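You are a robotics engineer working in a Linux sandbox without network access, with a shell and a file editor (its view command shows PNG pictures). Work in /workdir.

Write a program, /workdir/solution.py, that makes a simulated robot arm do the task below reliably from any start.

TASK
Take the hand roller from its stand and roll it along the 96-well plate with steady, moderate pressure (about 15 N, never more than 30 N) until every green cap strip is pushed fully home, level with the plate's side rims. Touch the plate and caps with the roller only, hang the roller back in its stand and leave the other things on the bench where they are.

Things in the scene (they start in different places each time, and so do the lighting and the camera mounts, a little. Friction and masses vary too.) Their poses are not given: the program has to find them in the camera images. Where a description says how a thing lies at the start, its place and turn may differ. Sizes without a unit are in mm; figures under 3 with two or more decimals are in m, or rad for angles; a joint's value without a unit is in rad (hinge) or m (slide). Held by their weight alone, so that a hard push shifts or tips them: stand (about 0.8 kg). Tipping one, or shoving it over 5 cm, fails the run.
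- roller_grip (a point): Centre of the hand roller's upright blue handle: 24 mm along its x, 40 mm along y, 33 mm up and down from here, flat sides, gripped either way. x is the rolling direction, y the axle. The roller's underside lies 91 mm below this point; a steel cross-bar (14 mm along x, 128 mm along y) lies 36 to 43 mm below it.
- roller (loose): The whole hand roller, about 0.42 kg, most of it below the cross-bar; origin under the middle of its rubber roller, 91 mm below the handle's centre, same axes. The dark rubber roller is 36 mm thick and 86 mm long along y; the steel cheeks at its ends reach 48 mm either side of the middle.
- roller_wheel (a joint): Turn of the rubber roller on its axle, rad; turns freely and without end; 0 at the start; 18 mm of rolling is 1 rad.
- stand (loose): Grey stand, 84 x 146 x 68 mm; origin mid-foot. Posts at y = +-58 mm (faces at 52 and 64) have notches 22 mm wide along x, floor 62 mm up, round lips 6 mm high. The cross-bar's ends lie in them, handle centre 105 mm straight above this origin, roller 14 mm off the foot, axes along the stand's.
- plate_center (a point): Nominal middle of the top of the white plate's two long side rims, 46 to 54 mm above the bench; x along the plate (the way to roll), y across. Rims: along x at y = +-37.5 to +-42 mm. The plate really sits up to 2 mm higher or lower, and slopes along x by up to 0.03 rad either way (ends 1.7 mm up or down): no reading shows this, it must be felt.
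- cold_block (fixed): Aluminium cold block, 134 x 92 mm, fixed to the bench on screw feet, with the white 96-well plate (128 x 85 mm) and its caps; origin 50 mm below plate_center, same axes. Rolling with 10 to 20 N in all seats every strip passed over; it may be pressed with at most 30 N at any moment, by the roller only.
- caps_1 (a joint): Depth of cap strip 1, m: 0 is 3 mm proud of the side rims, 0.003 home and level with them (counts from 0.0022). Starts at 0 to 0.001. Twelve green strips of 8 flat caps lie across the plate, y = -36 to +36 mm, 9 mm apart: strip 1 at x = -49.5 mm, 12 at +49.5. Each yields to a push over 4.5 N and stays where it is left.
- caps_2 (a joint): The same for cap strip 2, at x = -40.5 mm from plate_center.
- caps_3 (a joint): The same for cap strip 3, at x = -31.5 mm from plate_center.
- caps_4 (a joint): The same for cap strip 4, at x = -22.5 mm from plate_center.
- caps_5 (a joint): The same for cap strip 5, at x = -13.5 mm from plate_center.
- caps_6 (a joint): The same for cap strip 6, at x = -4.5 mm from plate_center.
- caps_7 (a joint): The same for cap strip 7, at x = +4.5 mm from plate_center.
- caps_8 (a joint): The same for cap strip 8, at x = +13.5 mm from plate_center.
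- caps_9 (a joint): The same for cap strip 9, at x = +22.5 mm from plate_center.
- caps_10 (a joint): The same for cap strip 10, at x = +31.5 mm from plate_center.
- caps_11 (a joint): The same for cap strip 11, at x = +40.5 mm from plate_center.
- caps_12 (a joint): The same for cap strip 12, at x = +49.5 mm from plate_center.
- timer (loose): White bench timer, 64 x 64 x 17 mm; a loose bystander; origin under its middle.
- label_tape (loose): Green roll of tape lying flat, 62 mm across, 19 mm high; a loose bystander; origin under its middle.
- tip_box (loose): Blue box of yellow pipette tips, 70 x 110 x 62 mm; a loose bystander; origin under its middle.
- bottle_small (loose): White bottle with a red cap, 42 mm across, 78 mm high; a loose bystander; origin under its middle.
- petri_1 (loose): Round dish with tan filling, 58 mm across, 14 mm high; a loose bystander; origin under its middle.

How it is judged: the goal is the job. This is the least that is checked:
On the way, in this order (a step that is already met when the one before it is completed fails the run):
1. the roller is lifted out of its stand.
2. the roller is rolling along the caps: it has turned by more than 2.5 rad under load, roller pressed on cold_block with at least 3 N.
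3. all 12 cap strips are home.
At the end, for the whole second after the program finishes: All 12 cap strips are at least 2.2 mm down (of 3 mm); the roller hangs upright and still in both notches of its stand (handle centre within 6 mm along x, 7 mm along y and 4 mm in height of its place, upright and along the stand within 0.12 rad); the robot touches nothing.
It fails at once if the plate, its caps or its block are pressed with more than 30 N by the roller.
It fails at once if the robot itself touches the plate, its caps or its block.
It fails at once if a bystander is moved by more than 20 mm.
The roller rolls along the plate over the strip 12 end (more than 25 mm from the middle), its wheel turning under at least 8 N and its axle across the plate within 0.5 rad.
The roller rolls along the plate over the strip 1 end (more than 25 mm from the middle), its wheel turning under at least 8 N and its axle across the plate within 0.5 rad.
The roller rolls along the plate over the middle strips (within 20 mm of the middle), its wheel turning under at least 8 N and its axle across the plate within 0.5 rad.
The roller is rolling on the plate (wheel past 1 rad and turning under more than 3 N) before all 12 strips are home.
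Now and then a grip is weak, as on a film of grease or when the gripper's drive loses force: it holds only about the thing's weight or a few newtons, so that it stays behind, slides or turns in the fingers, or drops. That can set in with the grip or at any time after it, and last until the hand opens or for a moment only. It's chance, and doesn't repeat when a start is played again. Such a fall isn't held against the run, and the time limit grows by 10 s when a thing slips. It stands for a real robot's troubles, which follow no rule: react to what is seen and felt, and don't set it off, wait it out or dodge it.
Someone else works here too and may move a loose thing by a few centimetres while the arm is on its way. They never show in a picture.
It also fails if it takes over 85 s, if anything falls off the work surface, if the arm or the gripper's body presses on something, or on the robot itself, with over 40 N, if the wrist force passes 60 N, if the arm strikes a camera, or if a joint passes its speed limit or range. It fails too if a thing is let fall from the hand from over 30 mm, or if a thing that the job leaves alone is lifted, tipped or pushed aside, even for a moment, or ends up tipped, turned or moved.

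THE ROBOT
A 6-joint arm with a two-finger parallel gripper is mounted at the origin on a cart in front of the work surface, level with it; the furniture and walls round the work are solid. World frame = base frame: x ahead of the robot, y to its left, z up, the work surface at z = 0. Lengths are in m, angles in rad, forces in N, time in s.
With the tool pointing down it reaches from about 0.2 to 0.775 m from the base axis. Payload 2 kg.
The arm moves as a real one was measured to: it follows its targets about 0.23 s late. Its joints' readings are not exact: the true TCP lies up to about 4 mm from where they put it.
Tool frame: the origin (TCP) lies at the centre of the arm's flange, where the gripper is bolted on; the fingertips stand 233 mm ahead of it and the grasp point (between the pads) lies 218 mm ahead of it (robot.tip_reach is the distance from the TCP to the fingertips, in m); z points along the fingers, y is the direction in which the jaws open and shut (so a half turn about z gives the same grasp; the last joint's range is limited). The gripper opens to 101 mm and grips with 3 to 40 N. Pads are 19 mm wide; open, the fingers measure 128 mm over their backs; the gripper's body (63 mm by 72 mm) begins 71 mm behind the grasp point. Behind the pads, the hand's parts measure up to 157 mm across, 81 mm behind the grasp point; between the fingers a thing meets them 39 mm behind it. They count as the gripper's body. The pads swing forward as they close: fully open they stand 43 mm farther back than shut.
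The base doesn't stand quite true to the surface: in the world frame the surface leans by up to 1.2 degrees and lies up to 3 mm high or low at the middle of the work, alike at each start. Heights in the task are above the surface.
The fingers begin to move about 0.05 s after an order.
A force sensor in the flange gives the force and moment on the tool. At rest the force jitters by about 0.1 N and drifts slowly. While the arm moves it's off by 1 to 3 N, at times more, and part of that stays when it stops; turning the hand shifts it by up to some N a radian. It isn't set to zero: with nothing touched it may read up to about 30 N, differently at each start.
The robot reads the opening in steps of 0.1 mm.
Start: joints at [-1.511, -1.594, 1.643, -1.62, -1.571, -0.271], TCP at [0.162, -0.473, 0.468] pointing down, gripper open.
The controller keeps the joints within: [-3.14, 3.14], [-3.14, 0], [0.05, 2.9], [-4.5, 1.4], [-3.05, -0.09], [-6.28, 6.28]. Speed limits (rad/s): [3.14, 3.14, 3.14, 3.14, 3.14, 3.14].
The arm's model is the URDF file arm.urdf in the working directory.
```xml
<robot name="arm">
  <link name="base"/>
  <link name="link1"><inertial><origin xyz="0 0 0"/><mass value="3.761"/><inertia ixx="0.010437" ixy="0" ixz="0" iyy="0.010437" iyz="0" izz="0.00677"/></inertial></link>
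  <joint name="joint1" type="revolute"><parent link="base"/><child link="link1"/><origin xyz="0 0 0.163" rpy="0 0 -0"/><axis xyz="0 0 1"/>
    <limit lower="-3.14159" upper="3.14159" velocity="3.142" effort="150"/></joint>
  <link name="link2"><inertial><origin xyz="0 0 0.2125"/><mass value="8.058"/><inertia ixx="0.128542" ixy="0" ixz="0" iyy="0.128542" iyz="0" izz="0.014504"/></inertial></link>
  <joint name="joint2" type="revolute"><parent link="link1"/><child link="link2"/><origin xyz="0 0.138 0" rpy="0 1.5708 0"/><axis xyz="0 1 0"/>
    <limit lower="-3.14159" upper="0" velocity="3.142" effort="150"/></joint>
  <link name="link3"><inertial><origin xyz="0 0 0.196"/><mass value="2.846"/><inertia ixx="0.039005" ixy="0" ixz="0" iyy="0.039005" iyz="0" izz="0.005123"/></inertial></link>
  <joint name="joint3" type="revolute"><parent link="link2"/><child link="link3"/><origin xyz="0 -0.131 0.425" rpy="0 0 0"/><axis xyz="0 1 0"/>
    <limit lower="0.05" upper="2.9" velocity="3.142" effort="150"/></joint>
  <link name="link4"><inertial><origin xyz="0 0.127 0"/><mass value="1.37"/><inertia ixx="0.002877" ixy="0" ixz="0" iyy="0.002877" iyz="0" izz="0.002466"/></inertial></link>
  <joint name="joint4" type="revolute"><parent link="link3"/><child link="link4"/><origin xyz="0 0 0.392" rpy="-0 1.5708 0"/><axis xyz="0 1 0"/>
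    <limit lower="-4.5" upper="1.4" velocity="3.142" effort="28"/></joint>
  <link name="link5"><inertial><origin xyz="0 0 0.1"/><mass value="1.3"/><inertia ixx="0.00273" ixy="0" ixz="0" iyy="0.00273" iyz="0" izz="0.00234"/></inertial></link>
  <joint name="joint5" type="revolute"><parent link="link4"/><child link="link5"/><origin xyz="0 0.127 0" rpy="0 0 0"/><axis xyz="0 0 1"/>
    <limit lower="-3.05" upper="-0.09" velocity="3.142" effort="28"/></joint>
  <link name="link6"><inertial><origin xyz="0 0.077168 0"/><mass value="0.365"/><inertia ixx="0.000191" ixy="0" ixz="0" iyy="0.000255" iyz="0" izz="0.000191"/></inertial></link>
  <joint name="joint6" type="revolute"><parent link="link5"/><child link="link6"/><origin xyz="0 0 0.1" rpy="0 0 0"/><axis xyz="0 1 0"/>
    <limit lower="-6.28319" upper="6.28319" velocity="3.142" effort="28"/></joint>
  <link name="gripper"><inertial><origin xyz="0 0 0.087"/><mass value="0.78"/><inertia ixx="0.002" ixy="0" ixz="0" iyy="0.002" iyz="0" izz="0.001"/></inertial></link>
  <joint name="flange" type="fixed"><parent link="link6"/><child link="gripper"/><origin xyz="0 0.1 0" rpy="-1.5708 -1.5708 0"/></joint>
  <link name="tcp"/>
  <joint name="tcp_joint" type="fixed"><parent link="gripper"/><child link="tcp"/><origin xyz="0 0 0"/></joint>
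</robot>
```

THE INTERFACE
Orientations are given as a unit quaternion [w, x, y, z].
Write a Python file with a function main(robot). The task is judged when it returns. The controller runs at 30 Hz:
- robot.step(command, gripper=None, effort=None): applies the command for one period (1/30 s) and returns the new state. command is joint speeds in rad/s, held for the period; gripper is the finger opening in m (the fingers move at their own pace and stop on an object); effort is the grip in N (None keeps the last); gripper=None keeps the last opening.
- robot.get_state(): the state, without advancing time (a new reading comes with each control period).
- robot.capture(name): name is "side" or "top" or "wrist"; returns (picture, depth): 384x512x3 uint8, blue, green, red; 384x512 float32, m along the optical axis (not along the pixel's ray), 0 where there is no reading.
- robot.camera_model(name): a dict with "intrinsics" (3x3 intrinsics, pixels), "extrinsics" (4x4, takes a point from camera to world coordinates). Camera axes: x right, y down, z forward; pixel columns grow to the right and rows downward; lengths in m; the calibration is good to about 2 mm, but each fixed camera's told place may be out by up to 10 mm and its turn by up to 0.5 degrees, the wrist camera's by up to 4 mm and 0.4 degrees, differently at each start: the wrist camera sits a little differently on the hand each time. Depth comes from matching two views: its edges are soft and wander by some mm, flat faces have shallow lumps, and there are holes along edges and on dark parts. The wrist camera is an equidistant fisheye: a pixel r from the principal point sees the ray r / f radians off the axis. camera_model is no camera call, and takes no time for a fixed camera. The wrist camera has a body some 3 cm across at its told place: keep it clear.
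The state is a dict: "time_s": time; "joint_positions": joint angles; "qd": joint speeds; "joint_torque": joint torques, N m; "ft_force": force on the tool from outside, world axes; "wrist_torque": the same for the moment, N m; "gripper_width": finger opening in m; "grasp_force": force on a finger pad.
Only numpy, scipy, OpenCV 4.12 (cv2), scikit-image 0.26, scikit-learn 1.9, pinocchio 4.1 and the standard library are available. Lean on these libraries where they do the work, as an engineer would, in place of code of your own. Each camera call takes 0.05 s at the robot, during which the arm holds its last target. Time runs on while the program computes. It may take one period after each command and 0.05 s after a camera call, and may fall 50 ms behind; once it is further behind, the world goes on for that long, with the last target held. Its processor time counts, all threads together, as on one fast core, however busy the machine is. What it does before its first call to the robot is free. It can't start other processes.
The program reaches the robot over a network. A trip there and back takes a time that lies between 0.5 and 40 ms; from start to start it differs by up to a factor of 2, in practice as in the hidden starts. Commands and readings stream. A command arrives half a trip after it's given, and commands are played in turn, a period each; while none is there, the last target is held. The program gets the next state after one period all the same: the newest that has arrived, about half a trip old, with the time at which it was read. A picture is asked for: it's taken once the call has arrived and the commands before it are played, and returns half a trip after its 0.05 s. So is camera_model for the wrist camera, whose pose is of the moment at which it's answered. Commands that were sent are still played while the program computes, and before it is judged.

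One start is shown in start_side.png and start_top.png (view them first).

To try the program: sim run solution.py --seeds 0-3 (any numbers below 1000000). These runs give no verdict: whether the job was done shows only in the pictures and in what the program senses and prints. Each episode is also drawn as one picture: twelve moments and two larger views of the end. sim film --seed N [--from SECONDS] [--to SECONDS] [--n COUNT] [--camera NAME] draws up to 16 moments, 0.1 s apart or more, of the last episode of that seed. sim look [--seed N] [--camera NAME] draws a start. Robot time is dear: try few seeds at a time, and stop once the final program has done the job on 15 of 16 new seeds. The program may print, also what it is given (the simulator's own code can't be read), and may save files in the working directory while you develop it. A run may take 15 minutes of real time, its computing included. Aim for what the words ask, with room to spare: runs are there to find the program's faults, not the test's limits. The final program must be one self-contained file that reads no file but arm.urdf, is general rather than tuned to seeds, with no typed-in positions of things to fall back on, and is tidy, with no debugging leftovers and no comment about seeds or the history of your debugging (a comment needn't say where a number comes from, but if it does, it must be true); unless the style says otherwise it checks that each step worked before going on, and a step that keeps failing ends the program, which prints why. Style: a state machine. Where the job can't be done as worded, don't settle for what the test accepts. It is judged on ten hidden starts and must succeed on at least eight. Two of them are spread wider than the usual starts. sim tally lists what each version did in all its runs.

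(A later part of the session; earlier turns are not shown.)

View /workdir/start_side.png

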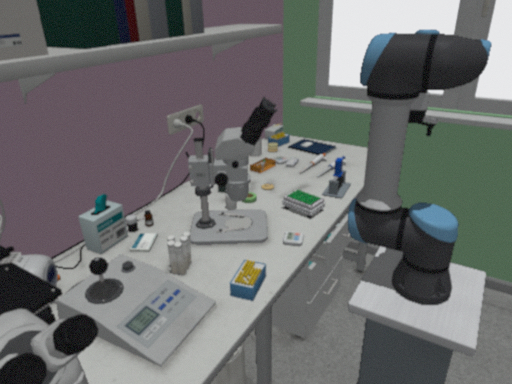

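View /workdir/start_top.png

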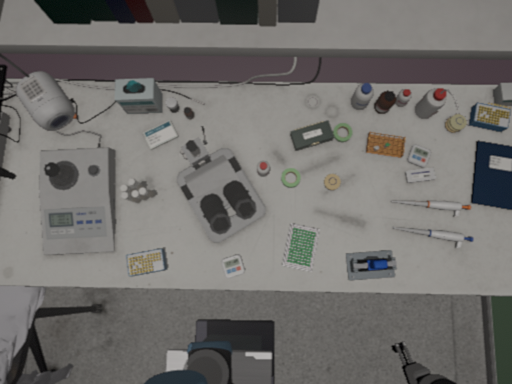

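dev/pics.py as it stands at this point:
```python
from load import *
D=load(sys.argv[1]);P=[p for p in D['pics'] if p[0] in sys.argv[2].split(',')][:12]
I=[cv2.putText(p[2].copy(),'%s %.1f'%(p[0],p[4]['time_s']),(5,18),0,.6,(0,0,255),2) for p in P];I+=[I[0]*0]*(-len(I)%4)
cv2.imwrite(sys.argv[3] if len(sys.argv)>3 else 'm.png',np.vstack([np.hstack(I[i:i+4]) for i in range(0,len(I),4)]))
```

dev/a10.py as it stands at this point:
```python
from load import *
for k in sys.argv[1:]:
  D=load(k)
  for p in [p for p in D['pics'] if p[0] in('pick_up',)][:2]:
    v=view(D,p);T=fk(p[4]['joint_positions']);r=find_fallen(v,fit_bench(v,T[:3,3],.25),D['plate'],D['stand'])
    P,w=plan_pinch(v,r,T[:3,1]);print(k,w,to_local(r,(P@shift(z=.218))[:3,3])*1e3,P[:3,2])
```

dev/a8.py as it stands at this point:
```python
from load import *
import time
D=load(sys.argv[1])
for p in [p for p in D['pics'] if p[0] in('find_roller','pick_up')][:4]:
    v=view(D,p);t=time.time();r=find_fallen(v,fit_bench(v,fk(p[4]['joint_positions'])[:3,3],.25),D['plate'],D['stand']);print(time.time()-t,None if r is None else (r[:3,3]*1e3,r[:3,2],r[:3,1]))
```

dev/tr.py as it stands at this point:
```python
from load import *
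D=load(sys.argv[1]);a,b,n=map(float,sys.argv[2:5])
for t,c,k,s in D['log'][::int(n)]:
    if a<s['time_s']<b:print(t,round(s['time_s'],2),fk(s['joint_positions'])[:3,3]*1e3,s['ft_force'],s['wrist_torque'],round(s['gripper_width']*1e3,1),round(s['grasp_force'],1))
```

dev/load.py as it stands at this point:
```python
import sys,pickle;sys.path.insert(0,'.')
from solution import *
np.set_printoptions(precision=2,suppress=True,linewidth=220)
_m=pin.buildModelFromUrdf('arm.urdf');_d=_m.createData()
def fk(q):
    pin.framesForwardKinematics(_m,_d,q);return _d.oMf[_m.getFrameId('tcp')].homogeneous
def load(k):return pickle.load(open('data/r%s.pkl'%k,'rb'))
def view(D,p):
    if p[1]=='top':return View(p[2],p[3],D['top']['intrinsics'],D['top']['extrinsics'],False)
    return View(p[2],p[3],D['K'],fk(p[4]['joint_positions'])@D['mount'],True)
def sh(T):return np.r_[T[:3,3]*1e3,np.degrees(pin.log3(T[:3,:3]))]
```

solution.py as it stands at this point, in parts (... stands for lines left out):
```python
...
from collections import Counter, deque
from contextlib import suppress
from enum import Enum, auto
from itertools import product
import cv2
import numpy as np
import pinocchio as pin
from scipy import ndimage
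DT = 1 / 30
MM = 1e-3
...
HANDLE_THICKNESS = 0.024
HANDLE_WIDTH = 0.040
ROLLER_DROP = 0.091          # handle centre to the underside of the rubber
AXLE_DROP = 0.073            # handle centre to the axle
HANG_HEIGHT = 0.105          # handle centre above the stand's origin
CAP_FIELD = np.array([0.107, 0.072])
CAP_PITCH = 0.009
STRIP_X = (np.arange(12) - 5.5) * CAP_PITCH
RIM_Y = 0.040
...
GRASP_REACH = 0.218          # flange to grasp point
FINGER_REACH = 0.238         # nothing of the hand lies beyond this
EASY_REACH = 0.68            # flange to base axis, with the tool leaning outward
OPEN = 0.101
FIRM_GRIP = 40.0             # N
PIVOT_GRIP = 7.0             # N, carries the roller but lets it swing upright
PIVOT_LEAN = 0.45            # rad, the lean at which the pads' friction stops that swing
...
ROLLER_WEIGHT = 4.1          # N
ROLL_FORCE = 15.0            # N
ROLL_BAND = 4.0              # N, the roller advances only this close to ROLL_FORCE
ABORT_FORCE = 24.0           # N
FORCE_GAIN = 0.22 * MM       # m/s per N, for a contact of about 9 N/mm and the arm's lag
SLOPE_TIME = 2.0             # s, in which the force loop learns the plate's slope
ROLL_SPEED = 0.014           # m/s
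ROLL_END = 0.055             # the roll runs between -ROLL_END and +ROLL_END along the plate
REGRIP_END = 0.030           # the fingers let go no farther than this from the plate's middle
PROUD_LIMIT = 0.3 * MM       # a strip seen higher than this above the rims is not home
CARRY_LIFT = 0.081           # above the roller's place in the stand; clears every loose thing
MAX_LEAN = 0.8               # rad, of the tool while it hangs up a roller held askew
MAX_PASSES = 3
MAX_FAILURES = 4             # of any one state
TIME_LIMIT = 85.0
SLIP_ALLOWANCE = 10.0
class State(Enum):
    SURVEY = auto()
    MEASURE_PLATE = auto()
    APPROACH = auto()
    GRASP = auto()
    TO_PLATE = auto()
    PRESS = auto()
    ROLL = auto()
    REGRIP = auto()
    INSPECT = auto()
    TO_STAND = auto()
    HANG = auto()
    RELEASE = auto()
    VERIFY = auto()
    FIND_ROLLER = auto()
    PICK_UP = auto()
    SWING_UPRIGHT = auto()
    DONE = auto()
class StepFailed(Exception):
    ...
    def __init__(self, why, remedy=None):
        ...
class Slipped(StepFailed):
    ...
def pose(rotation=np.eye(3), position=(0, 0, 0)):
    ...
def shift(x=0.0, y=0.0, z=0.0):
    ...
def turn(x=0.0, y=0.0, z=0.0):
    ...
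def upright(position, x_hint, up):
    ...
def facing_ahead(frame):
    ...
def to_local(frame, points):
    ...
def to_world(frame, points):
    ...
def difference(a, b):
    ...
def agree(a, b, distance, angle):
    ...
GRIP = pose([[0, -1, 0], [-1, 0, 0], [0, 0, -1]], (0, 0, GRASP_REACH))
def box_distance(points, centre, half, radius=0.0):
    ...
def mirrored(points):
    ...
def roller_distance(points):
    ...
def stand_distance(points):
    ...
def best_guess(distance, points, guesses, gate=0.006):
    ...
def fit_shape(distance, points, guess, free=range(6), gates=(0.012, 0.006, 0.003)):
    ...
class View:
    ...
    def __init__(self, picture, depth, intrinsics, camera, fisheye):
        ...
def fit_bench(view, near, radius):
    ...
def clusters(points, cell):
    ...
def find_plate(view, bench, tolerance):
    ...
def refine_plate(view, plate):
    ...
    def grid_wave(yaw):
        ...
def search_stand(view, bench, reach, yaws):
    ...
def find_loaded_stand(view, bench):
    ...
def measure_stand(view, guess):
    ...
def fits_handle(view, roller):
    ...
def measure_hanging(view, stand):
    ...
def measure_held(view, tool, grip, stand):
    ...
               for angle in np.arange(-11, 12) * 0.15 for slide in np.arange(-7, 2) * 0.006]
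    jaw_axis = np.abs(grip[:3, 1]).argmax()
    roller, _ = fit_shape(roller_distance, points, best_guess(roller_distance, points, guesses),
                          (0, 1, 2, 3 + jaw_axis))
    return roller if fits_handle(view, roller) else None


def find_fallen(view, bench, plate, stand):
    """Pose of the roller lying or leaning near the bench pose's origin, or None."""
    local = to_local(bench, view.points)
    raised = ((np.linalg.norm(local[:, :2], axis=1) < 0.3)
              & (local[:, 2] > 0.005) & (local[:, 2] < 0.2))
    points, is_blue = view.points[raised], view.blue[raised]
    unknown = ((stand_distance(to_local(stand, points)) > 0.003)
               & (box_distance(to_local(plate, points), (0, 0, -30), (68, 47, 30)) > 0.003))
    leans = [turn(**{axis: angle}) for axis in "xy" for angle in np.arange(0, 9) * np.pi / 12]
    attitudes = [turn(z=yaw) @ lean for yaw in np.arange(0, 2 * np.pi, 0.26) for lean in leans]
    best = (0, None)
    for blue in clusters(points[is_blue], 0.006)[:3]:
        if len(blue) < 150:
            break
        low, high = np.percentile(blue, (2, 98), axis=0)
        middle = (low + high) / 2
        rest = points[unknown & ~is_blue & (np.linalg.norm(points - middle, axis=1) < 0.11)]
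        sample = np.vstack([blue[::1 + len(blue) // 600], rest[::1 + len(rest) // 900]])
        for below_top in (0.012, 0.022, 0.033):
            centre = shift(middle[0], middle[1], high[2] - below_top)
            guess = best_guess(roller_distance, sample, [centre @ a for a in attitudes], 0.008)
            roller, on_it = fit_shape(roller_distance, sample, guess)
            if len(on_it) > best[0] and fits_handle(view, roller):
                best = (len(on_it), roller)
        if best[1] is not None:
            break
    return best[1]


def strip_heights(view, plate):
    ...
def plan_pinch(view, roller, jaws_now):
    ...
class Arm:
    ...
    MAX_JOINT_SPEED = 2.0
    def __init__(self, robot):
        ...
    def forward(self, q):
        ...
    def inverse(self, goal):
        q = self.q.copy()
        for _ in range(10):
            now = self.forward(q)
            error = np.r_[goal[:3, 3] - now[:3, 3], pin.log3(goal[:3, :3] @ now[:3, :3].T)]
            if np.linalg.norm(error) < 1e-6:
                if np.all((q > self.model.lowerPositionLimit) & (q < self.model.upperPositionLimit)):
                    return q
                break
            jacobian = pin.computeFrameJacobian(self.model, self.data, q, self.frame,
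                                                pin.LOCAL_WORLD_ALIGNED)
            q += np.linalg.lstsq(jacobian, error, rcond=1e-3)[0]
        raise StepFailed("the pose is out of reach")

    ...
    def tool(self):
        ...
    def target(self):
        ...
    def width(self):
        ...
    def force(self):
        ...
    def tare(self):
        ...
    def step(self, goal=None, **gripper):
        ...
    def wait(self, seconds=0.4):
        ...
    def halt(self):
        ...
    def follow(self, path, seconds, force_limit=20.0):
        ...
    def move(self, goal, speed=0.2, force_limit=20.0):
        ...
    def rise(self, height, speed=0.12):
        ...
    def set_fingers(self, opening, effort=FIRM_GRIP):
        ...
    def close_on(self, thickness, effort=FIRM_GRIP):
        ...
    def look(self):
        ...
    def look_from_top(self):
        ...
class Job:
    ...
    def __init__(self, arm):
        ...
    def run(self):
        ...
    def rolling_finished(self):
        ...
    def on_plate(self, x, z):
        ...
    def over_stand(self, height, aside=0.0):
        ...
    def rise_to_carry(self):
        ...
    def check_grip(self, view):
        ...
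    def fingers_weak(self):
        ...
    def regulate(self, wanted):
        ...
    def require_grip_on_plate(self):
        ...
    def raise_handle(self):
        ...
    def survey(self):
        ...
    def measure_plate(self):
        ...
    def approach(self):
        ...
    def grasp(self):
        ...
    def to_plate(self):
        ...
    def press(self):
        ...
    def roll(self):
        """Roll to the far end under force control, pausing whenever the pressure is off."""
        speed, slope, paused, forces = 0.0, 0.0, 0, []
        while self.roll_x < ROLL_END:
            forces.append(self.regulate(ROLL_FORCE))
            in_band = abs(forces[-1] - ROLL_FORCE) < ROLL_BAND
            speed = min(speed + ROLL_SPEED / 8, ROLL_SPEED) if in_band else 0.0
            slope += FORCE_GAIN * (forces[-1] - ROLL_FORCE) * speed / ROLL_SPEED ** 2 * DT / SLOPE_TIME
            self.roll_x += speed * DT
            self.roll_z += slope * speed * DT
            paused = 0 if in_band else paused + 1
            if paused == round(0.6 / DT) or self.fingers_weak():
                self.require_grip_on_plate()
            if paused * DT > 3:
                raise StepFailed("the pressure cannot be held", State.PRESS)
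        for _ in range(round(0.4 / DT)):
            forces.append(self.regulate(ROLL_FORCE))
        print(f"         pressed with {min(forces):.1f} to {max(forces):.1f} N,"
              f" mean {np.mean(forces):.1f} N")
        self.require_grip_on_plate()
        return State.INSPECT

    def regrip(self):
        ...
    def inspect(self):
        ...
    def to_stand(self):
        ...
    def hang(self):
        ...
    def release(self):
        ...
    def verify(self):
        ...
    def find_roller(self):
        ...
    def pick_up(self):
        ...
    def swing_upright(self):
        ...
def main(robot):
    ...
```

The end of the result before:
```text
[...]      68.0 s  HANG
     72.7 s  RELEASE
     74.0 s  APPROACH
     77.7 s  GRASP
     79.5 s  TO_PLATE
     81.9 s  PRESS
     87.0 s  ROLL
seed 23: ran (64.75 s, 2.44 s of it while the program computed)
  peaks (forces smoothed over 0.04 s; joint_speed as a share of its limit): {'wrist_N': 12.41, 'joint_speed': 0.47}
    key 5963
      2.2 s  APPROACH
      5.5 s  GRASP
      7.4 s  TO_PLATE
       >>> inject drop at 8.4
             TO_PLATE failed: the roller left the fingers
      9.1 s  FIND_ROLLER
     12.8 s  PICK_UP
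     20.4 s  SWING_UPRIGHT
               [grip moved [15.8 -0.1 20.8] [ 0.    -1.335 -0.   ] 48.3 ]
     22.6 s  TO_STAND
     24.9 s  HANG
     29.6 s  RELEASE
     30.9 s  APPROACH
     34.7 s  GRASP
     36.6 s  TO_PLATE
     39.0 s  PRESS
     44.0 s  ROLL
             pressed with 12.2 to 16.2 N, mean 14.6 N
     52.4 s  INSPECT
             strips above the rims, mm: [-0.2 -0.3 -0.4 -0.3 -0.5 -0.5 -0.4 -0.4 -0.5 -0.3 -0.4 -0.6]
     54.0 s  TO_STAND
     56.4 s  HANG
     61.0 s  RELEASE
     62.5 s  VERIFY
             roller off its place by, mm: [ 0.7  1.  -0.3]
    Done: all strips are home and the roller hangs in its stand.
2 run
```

```bash
cd /workdir; python dev/pics.py 9792 find_roller,pick_up; python dev/a10.py 9792;python dev/a8.py 9792; python dev/tr.py 9792 16 18 3;python dev/tr.py 9792 47.3 51.2 4
```

View /workdir/m.png

```text
9792 0.04 [-2.8  -0.    6.92] [ 0.02 -0.43 -0.9 ]
9792 0.04 [-2.8   0.   -1.08] [ 0.01 -0.44 -0.9 ]
0.15815234184265137 (array([ 432.36, -509.98,   40.59]), array([-0.92, -0.18, -0.34]), array([ 0.02, -0.91,  0.42]))
0.16002988815307617 (array([ 431.16, -508.49,   39.74]), array([-0.92, -0.2 , -0.33]), array([ 0.04, -0.9 ,  0.43]))
0.13784193992614746 (array([ 431.08, -507.76,   40.43]), array([-0.92, -0.29, -0.26]), array([ 0.14, -0.86,  0.48]))
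0.1405181884765625 (array([ 429.41, -504.81,   38.43]), array([-0.93, -0.18, -0.32]), array([ 0.02, -0.9 ,  0.44]))
pick_up 16.07 [ 415.8  -405.98  270.56] [ -4.8  -14.9    1.43] [ 0.82 -0.07 -0.44] 56.0 0.0
pick_up 16.17 [ 415.83 -407.48  267.23] [ -4.41 -14.68   1.06] [ 0.84 -0.04 -0.44] 56.0 0.0
pick_up 16.27 [ 415.87 -408.98  263.85] [ -4.68 -14.73   1.3 ] [ 0.83 -0.06 -0.46] 56.0 0.0
pick_up 16.37 [ 415.91 -410.48  260.47] [ -4.89 -15.27   1.15] [ 0.83 -0.06 -0.45] 56.0 0.0
pick_up 16.47 [ 415.94 -411.98  257.15] [ -4.66 -14.99   0.97] [ 0.81 -0.06 -0.44] 56.0 0.0
pick_up 16.57 [ 415.97 -413.42  253.94] [ -4.62 -15.32   1.08] [ 0.84 -0.04 -0.45] 56.0 0.0
pick_up 16.67 [ 416.   -414.79  250.87] [ -5.05 -15.37   1.05] [ 0.82 -0.06 -0.46] 56.0 0.0
pick_up 16.77 [ 416.02 -416.07  248.  ] [ -5.   -15.31   0.82] [ 0.82 -0.07 -0.46] 56.0 0.0
pick_up 16.87 [ 416.06 -417.23  245.37] [ -4.98 -15.46   0.98] [ 0.82 -0.06 -0.45] 56.0 0.0
pick_up 16.97 [ 416.08 -418.27  243.04] [ -5.26 -14.52   1.16] [ 0.83 -0.06 -0.45] 56.0 0.0
pick_up 17.07 [ 416.09 -419.17  241.05] [ -4.75 -14.77   1.06] [ 0.83 -0.06 -0.45] 56.0 0.0
pick_up 17.17 [ 416.1  -419.89  239.45] [ -4.81 -14.79   1.08] [ 0.82 -0.06 -0.45] 56.0 0.0
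pick_up 17.27 [ 416.11 -420.41  238.26] [ -4.82 -14.88   0.69] [ 0.83 -0.07 -0.43] 56.0 0.0
pick_up 17.37 [ 416.12 -420.72  237.55] [ -4.71 -14.74   0.81] [ 0.83 -0.04 -0.44] 56.0 0.0
pick_up 17.47 [ 416.13 -420.87  237.23] [ -5.01 -14.92   0.8 ] [ 0.83 -0.06 -0.45] 56.0 0.0
pick_up 17.57 [ 416.13 -420.94  237.07] [ -4.81 -14.82   1.13] [ 0.83 -0.06 -0.45] 56.0 0.0
pick_up 17.67 [ 416.07 -421.12  237.27] [ -6.04 -15.22   2.46] [ 0.61  0.25 -0.53] 48.0 7.5
pick_up 17.77 [ 416.08 -421.1   237.2 ] [ -5.89 -15.86   2.68] [ 0.39  0.22 -0.56] 48.0 7.1
find_roller 17.87 [ 416.1  -421.06  237.18] [ -5.33 -15.53   4.11] [ 0.52  0.06 -0.55] 46.0 30.7
find_roller 17.97 [ 416.12 -421.01  237.04] [ -4.62 -14.89   1.17] [ 0.86 -0.03 -0.46] 55.2 0.0
pick_up 47.32 [ 396.93 -389.67  249.65] [ -5.12 -14.71   1.31] [ 1.02  0.03 -0.47] 56.0 0.0
pick_up 47.45 [ 397.27 -391.93  245.66] [ -5.59 -15.26   0.92] [ 1.03  0.04 -0.47] 56.0 0.0
pick_up 47.58 [ 397.59 -394.02  242.  ] [ -5.2  -14.93   1.11] [ 1.01  0.04 -0.47] 56.0 0.0
pick_up 47.72 [ 397.86 -395.87  238.71] [ -5.03 -15.16   0.56] [ 1.01  0.04 -0.47] 56.0 0.0
pick_up 47.85 [ 398.1  -397.42  235.97] [ -4.58 -15.13   1.4 ] [ 1.03  0.03 -0.47] 56.0 0.0
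pick_up 47.98 [ 398.28 -398.62  233.85] [ -4.72 -15.37   1.42] [ 1.03  0.04 -0.49] 56.0 0.0
pick_up 48.12 [ 398.39 -399.41  232.46] [ -5.27 -15.31   0.64] [ 1.03  0.04 -0.48] 56.0 0.0
pick_up 48.25 [ 398.46 -399.77  231.82] [ -5.25 -15.38   0.9 ] [ 1.03  0.05 -0.48] 56.0 0.0
pick_up 48.38 [ 398.47 -399.9   231.6 ] [ -5.12 -15.1    0.96] [ 1.04  0.04 -0.47] 56.0 0.0
pick_up 48.52 [ 398.47 -399.94  231.53] [ -5.11 -14.31   1.04] [ 1.26  0.04 -0.31] 42.7 7.0
pick_up 48.65 [ 398.47 -399.93  231.49] [ -5.78 -14.61   1.38] [ 1.16  0.2  -0.47] 42.5 8.5
pick_up 48.78 [ 398.46 -399.95  231.54] [ -5.46 -14.65   1.28] [ 1.18  0.16 -0.45] 42.5 8.5
pick_up 48.92 [ 398.27 -399.92  232.69] [ -4.57 -13.31  -1.2 ] [ 1.58  0.08 -0.31] 42.5 9.2
pick_up 49.05 [ 397.79 -400.    236.67] [ -4.06 -13.64  -2.49] [ 1.76  0.12 -0.25] 42.5 9.8
pick_up 49.18 [ 397.4  -400.15  243.9 ] [ -4.31 -13.3   -3.18] [ 1.94  0.2  -0.24] 42.5 8.5
pick_up 49.32 [ 397.84 -400.09  253.87] [ -5.31 -13.19  -1.97] [ 1.72  0.17 -0.3 ] 42.4 7.0
pick_up 49.45 [ 399.74 -399.59  265.49] [ -4.74 -13.28  -2.82] [ 2.    0.35 -0.33] 42.2 7.1
pick_up 49.58 [ 403.61 -398.63  278.11] [ -4.12 -13.22  -2.6 ] [ 2.2   0.21 -0.2 ] 42.2 7.6
pick_up 49.72 [ 409.44 -397.1   290.4 ] [ -4.96 -13.48  -3.11] [ 2.16  0.13 -0.22] 42.2 7.4
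pick_up 49.85 [ 416.78 -395.15  301.41] [ -4.85 -13.18  -3.51] [ 2.29  0.1  -0.2 ] 42.2 7.8
pick_up 49.98 [ 424.83 -392.98  310.48] [ -4.23 -13.49  -4.18] [ 2.26  0.08 -0.24] 42.2 8.0
pick_up 50.12 [ 432.54 -390.9   317.28] [ -4.97 -14.09  -3.89] [ 2.32  0.12 -0.31] 42.2 8.6
pick_up 50.25 [ 438.75 -389.2   321.83] [ -5.53 -14.32  -3.71] [ 2.27  0.17 -0.34] 42.2 8.8
swing_upright 50.38 [ 442.45 -388.18  324.25] [ -5.32 -13.85  -3.89] [ 2.19  0.31 -0.4 ] 42.2 8.7
swing_upright 50.52 [ 443.93 -387.77  326.27] [ -4.89 -14.1   -4.55] [ 2.37  0.35 -0.41] 42.2 9.1
swing_upright 50.65 [ 444.48 -387.65  331.36] [ -5.23 -14.35  -3.81] [ 2.21  0.11 -0.36] 42.2 9.0
swing_upright 50.78 [ 444.67 -387.66  340.11] [ -4.93 -13.96  -4.78] [ 2.31  0.17 -0.35] 42.2 9.2
swing_upright 50.92 [ 444.75 -387.75  351.9 ] [ -4.64 -15.48  -3.81] [ 1.79  0.07 -0.4 ] 42.2 8.0
swing_upright 51.05 [ 444.76 -387.82  364.98] [ -5.15 -13.5   -1.51] [ 1.8   0.19 -0.45] 41.7 2.6
find_roller 51.18 [ 444.78 -387.84  378.42] [ -4.9  -14.85   1.01] [ 1.03  0.06 -0.48] 20.2 0.0
```

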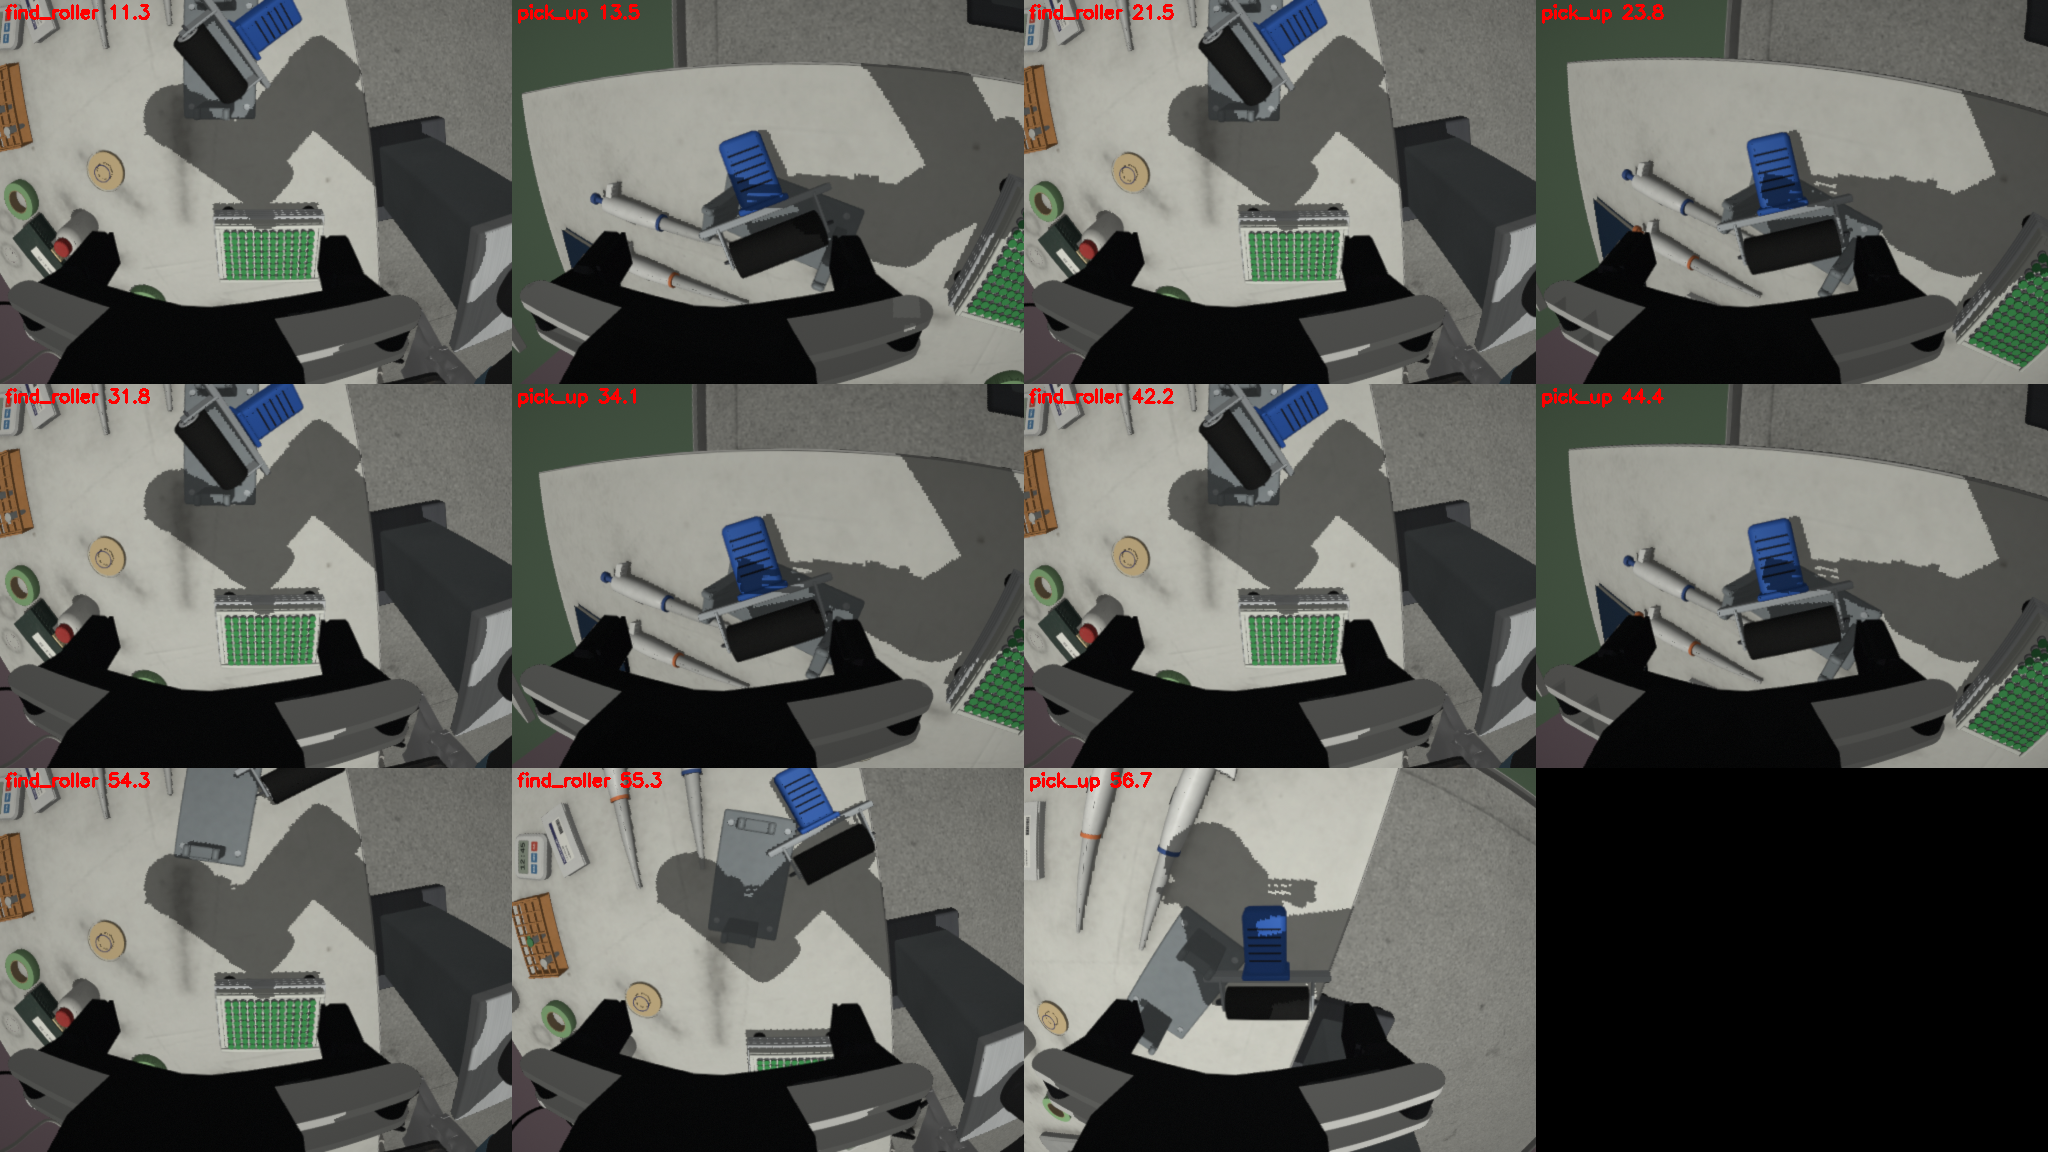

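```bash
cd /workdir; cp solution.py dev/old.py; python - <<'E'
s=open('solution.py').read()
def rep(a,b):
    global s
    assert s.count(a)==1,a
    s=s.replace(a,b)
def between(a,b,new):
    global s
    i=s.index(a);j=s.index(b,i);s=s[:i]+new+s[j:]
between("    leans = [turn(**{axis","    best = (0, None)\n    for blue in clusters(points[is_blue]","")
between("        low, high = np.percentile(blue","        if best[1] is not None:",'''        distance = np.linalg.norm(points - blue.mean(0), axis=1)
        rest = points[unknown & ~is_blue & (distance < 0.11)]
        sample = np.vstack([blue[::1 + len(blue) // 600], rest[::1 + len(rest) // 900]])
        for guesses in fallen_guesses(blue):
            guess = best_guess(roller_distance, sample, guesses, 0.008)
            roller, on_it = fit_shape(roller_distance, sample, guess, gates=(0.012, 0.008, 0.005, 0.003))
            if len(on_it) > best[0] and fits_handle(view, roller):
                best = (len(on_it), roller)
''')
rep("def find_fallen(",'''def fallen_guesses(blue):
    """Families of roller poses that could explain the blue points of its handle."""
    circle = np.arange(0, 2 * np.pi, 0.2)
    # One long face is seen: the points' plane leaves only the turn about its normal open.
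    normal = np.linalg.svd(blue - blue.mean(0), full_matrices=False)[2][2]
    face = upright(blue.mean(0), (1, 0, 0), normal if normal[2] > 0 else -normal)
    yield [face @ turn(z=a) @ turn(y=np.pi / 2) @ shift(x=HANDLE_THICKNESS / 2) for a in circle]
    yield [face @ turn(z=a) @ turn(x=-np.pi / 2) @ shift(y=HANDLE_WIDTH / 2) for a in circle]
    # Several faces are seen: the roller leans some way between upright and level.
    low, high = np.percentile(blue, (2, 98), axis=0)
    leans = [turn(**{axis: angle}) for axis in "xy" for angle in np.linspace(0, np.pi / 2, 7)]
    for below_top in (0.020, 0.033):
        centre = shift(*(low + high)[:2] / 2, high[2] - below_top)
        yield [centre @ turn(z=a) @ lean for a in circle for lean in leans]


def find_fallen(''')
rep("gates=(0.012, 0.008, 0.005, 0.003))","gates=gates)")
rep("    best = (0, None)\n    for blue in clusters(points[is_blue]","    gates = (0.012, 0.008, 0.005, 0.003)\n    best = (0, None)\n    for blue in clusters(points[is_blue]")
rep("            slope += FORCE_GAIN * (forces[-1] - ROLL_FORCE) * speed / ROLL_SPEED ** 2 * DT / SLOPE_TIME\n","            if in_band:\n                slope += FORCE_GAIN * (forces[-1] - ROLL_FORCE) / ROLL_SPEED * DT / SLOPE_TIME\n")
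rep('''                if np.all((q > self.model.lowerPositionLimit) & (q < self.model.upperPositionLimit)):
''','''                low, high = self.model.lowerPositionLimit, self.model.upperPositionLimit
                if np.all((low < q) & (q < high)):
''')
open('solution.py','w').write(s)
E
cat > dev/a12.py <<'E'
from load import *
import old,time
G=np.mgrid[-.02:.02:.001,-.066:.066:.001,-.093:.035:.001].reshape(3,-1).T;G=G[abs(roller_distance(G))<.0005]
I=[]
for k,n in(('9792',4),('9721',2),('4976',2),('5963',3),('3235',1)):
  D=load(k)
  for p in [p for p in D['pics'] if p[0] in('find_roller','pick_up')][:n]:
    v=view(D,p);T=fk(p[4]['joint_positions']);b=fit_bench(v,T[:3,3],.25);im=p[2].copy()
    for f,col in((old.find_fallen,(0,0,255)),(find_fallen,(0,255,255))):
        t=time.time();r=f(v,b,D['plate'],D['stand']);t=time.time()-t
        if r is None:print(k,None);continue
        print(k,round(t,2),r[:3,3]*1e3,r[:3,2],r[:3,1],(abs(roller_distance(to_local(r,v.points)))<.002).sum())
        L=to_local(T@D['mount'],to_world(r,G));h=np.hypot(L[:,0],L[:,1]);a=np.arctan2(h,L[:,2])/h
        uv=(L[:,:2]*a[:,None]*D['K'][0,0]+D['K'][:2,2]).round().astype(int);m=np.zeros((384,512),np.uint8);ok=(uv>=0).all(1)&(uv<(512,384)).all(1);m[uv[ok,1],uv[ok,0]]=1
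        cv2.drawContours(im,cv2.findContours(cv2.morphologyEx(m,cv2.MORPH_CLOSE,np.ones((3,3))),0,2)[0],-1,col,1)
    I.append(im)
cv2.imwrite('m.png',np.vstack([np.hstack(I[i:i+4]) for i in range(0,12,4)]))
E
OMP_NUM_THREADS=1 OPENBLAS_NUM_THREADS=1 python dev/a12.py
```

View /workdir/m.png

```text
9792 0.16 [ 432.36 -509.98   40.59] [-0.92 -0.18 -0.34] [ 0.02 -0.91  0.42] 3049
9792 0.16 [ 429.68 -509.4    38.92] [-0.88 -0.45 -0.18] [ 0.29 -0.79  0.54] 5097
9792 0.14 [ 431.16 -508.49   39.74] [-0.92 -0.2  -0.33] [ 0.04 -0.9   0.43] 4423
9792 0.15 [ 429.23 -506.48   37.73] [-0.88 -0.44 -0.18] [ 0.29 -0.79  0.54] 6498
9792 0.14 [ 431.08 -507.76   40.43] [-0.92 -0.29 -0.26] [ 0.14 -0.86  0.48] 3496
9792 0.18 [ 428.9  -507.08   39.05] [-0.89 -0.43 -0.17] [ 0.28 -0.8   0.54] 4744
9792 0.21 [ 429.41 -504.81   38.43] [-0.93 -0.18 -0.32] [ 0.02 -0.9   0.44] 4577
9792 0.16 [ 428.59 -504.42   37.72] [-0.89 -0.43 -0.17] [ 0.28 -0.8   0.54] 6712
9721 0.14 [ 340.73 -392.47   16.3 ] [-0.99 -0.09 -0.08] [ 0.09 -1.    0.01] 4044
9721 0.15 [ 340.73 -392.47   16.3 ] [-0.99 -0.09 -0.08] [ 0.09 -1.    0.01] 4044
9721 0.15 [ 337.88 -390.05   15.88] [-0.99 -0.1  -0.08] [ 0.1 -1.   0. ] 6237
9721 0.14 [ 337.88 -389.97   15.87] [-0.99 -0.1  -0.08] [ 0.1 -1.   0. ] 6239
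4976 0.14 [ 537.75 -251.74   86.78] [-0.4   0.01  0.92] [-0.   -1.    0.01] 3375
4976 0.15 [ 537.76 -251.74   86.78] [-0.4   0.01  0.92] [-0.   -1.    0.01] 3375
4976 0.13 [ 539.57 -250.74   87.18] [-0.4   0.01  0.91] [ 0.   -1.    0.01] 4807
4976 0.14 [ 539.57 -251.23   87.11] [-0.4   0.    0.91] [ 0.   -1.    0.01] 4821
5963 None
5963 0.14 [ 533.24 -563.73   31.49] [ 0.39 -0.92 -0.  ] [ 0.91  0.39 -0.17] 3785
5963 0.12 [ 531.47 -563.89   31.3 ] [ 0.42 -0.91 -0.01] [ 0.89  0.42 -0.17] 4526
5963 0.13 [ 531.48 -563.89   31.31] [ 0.42 -0.91 -0.01] [ 0.89  0.42 -0.17] 4525
5963 0.13 [ 532.16 -564.16   31.46] [ 0.43 -0.9  -0.01] [ 0.89  0.42 -0.17] 6498
5963 0.14 [ 530.7  -564.91   31.72] [ 0.43 -0.9  -0.01] [ 0.89  0.43 -0.17] 6468
3235 0.13 [ 616.87 -279.66   19.33] [-0.98  0.18 -0.07] [-0.18 -0.98  0.  ] 3523
3235 0.14 [ 616.86 -279.67   19.33] [-0.98  0.18 -0.07] [-0.18 -0.98  0.01] 3523
```

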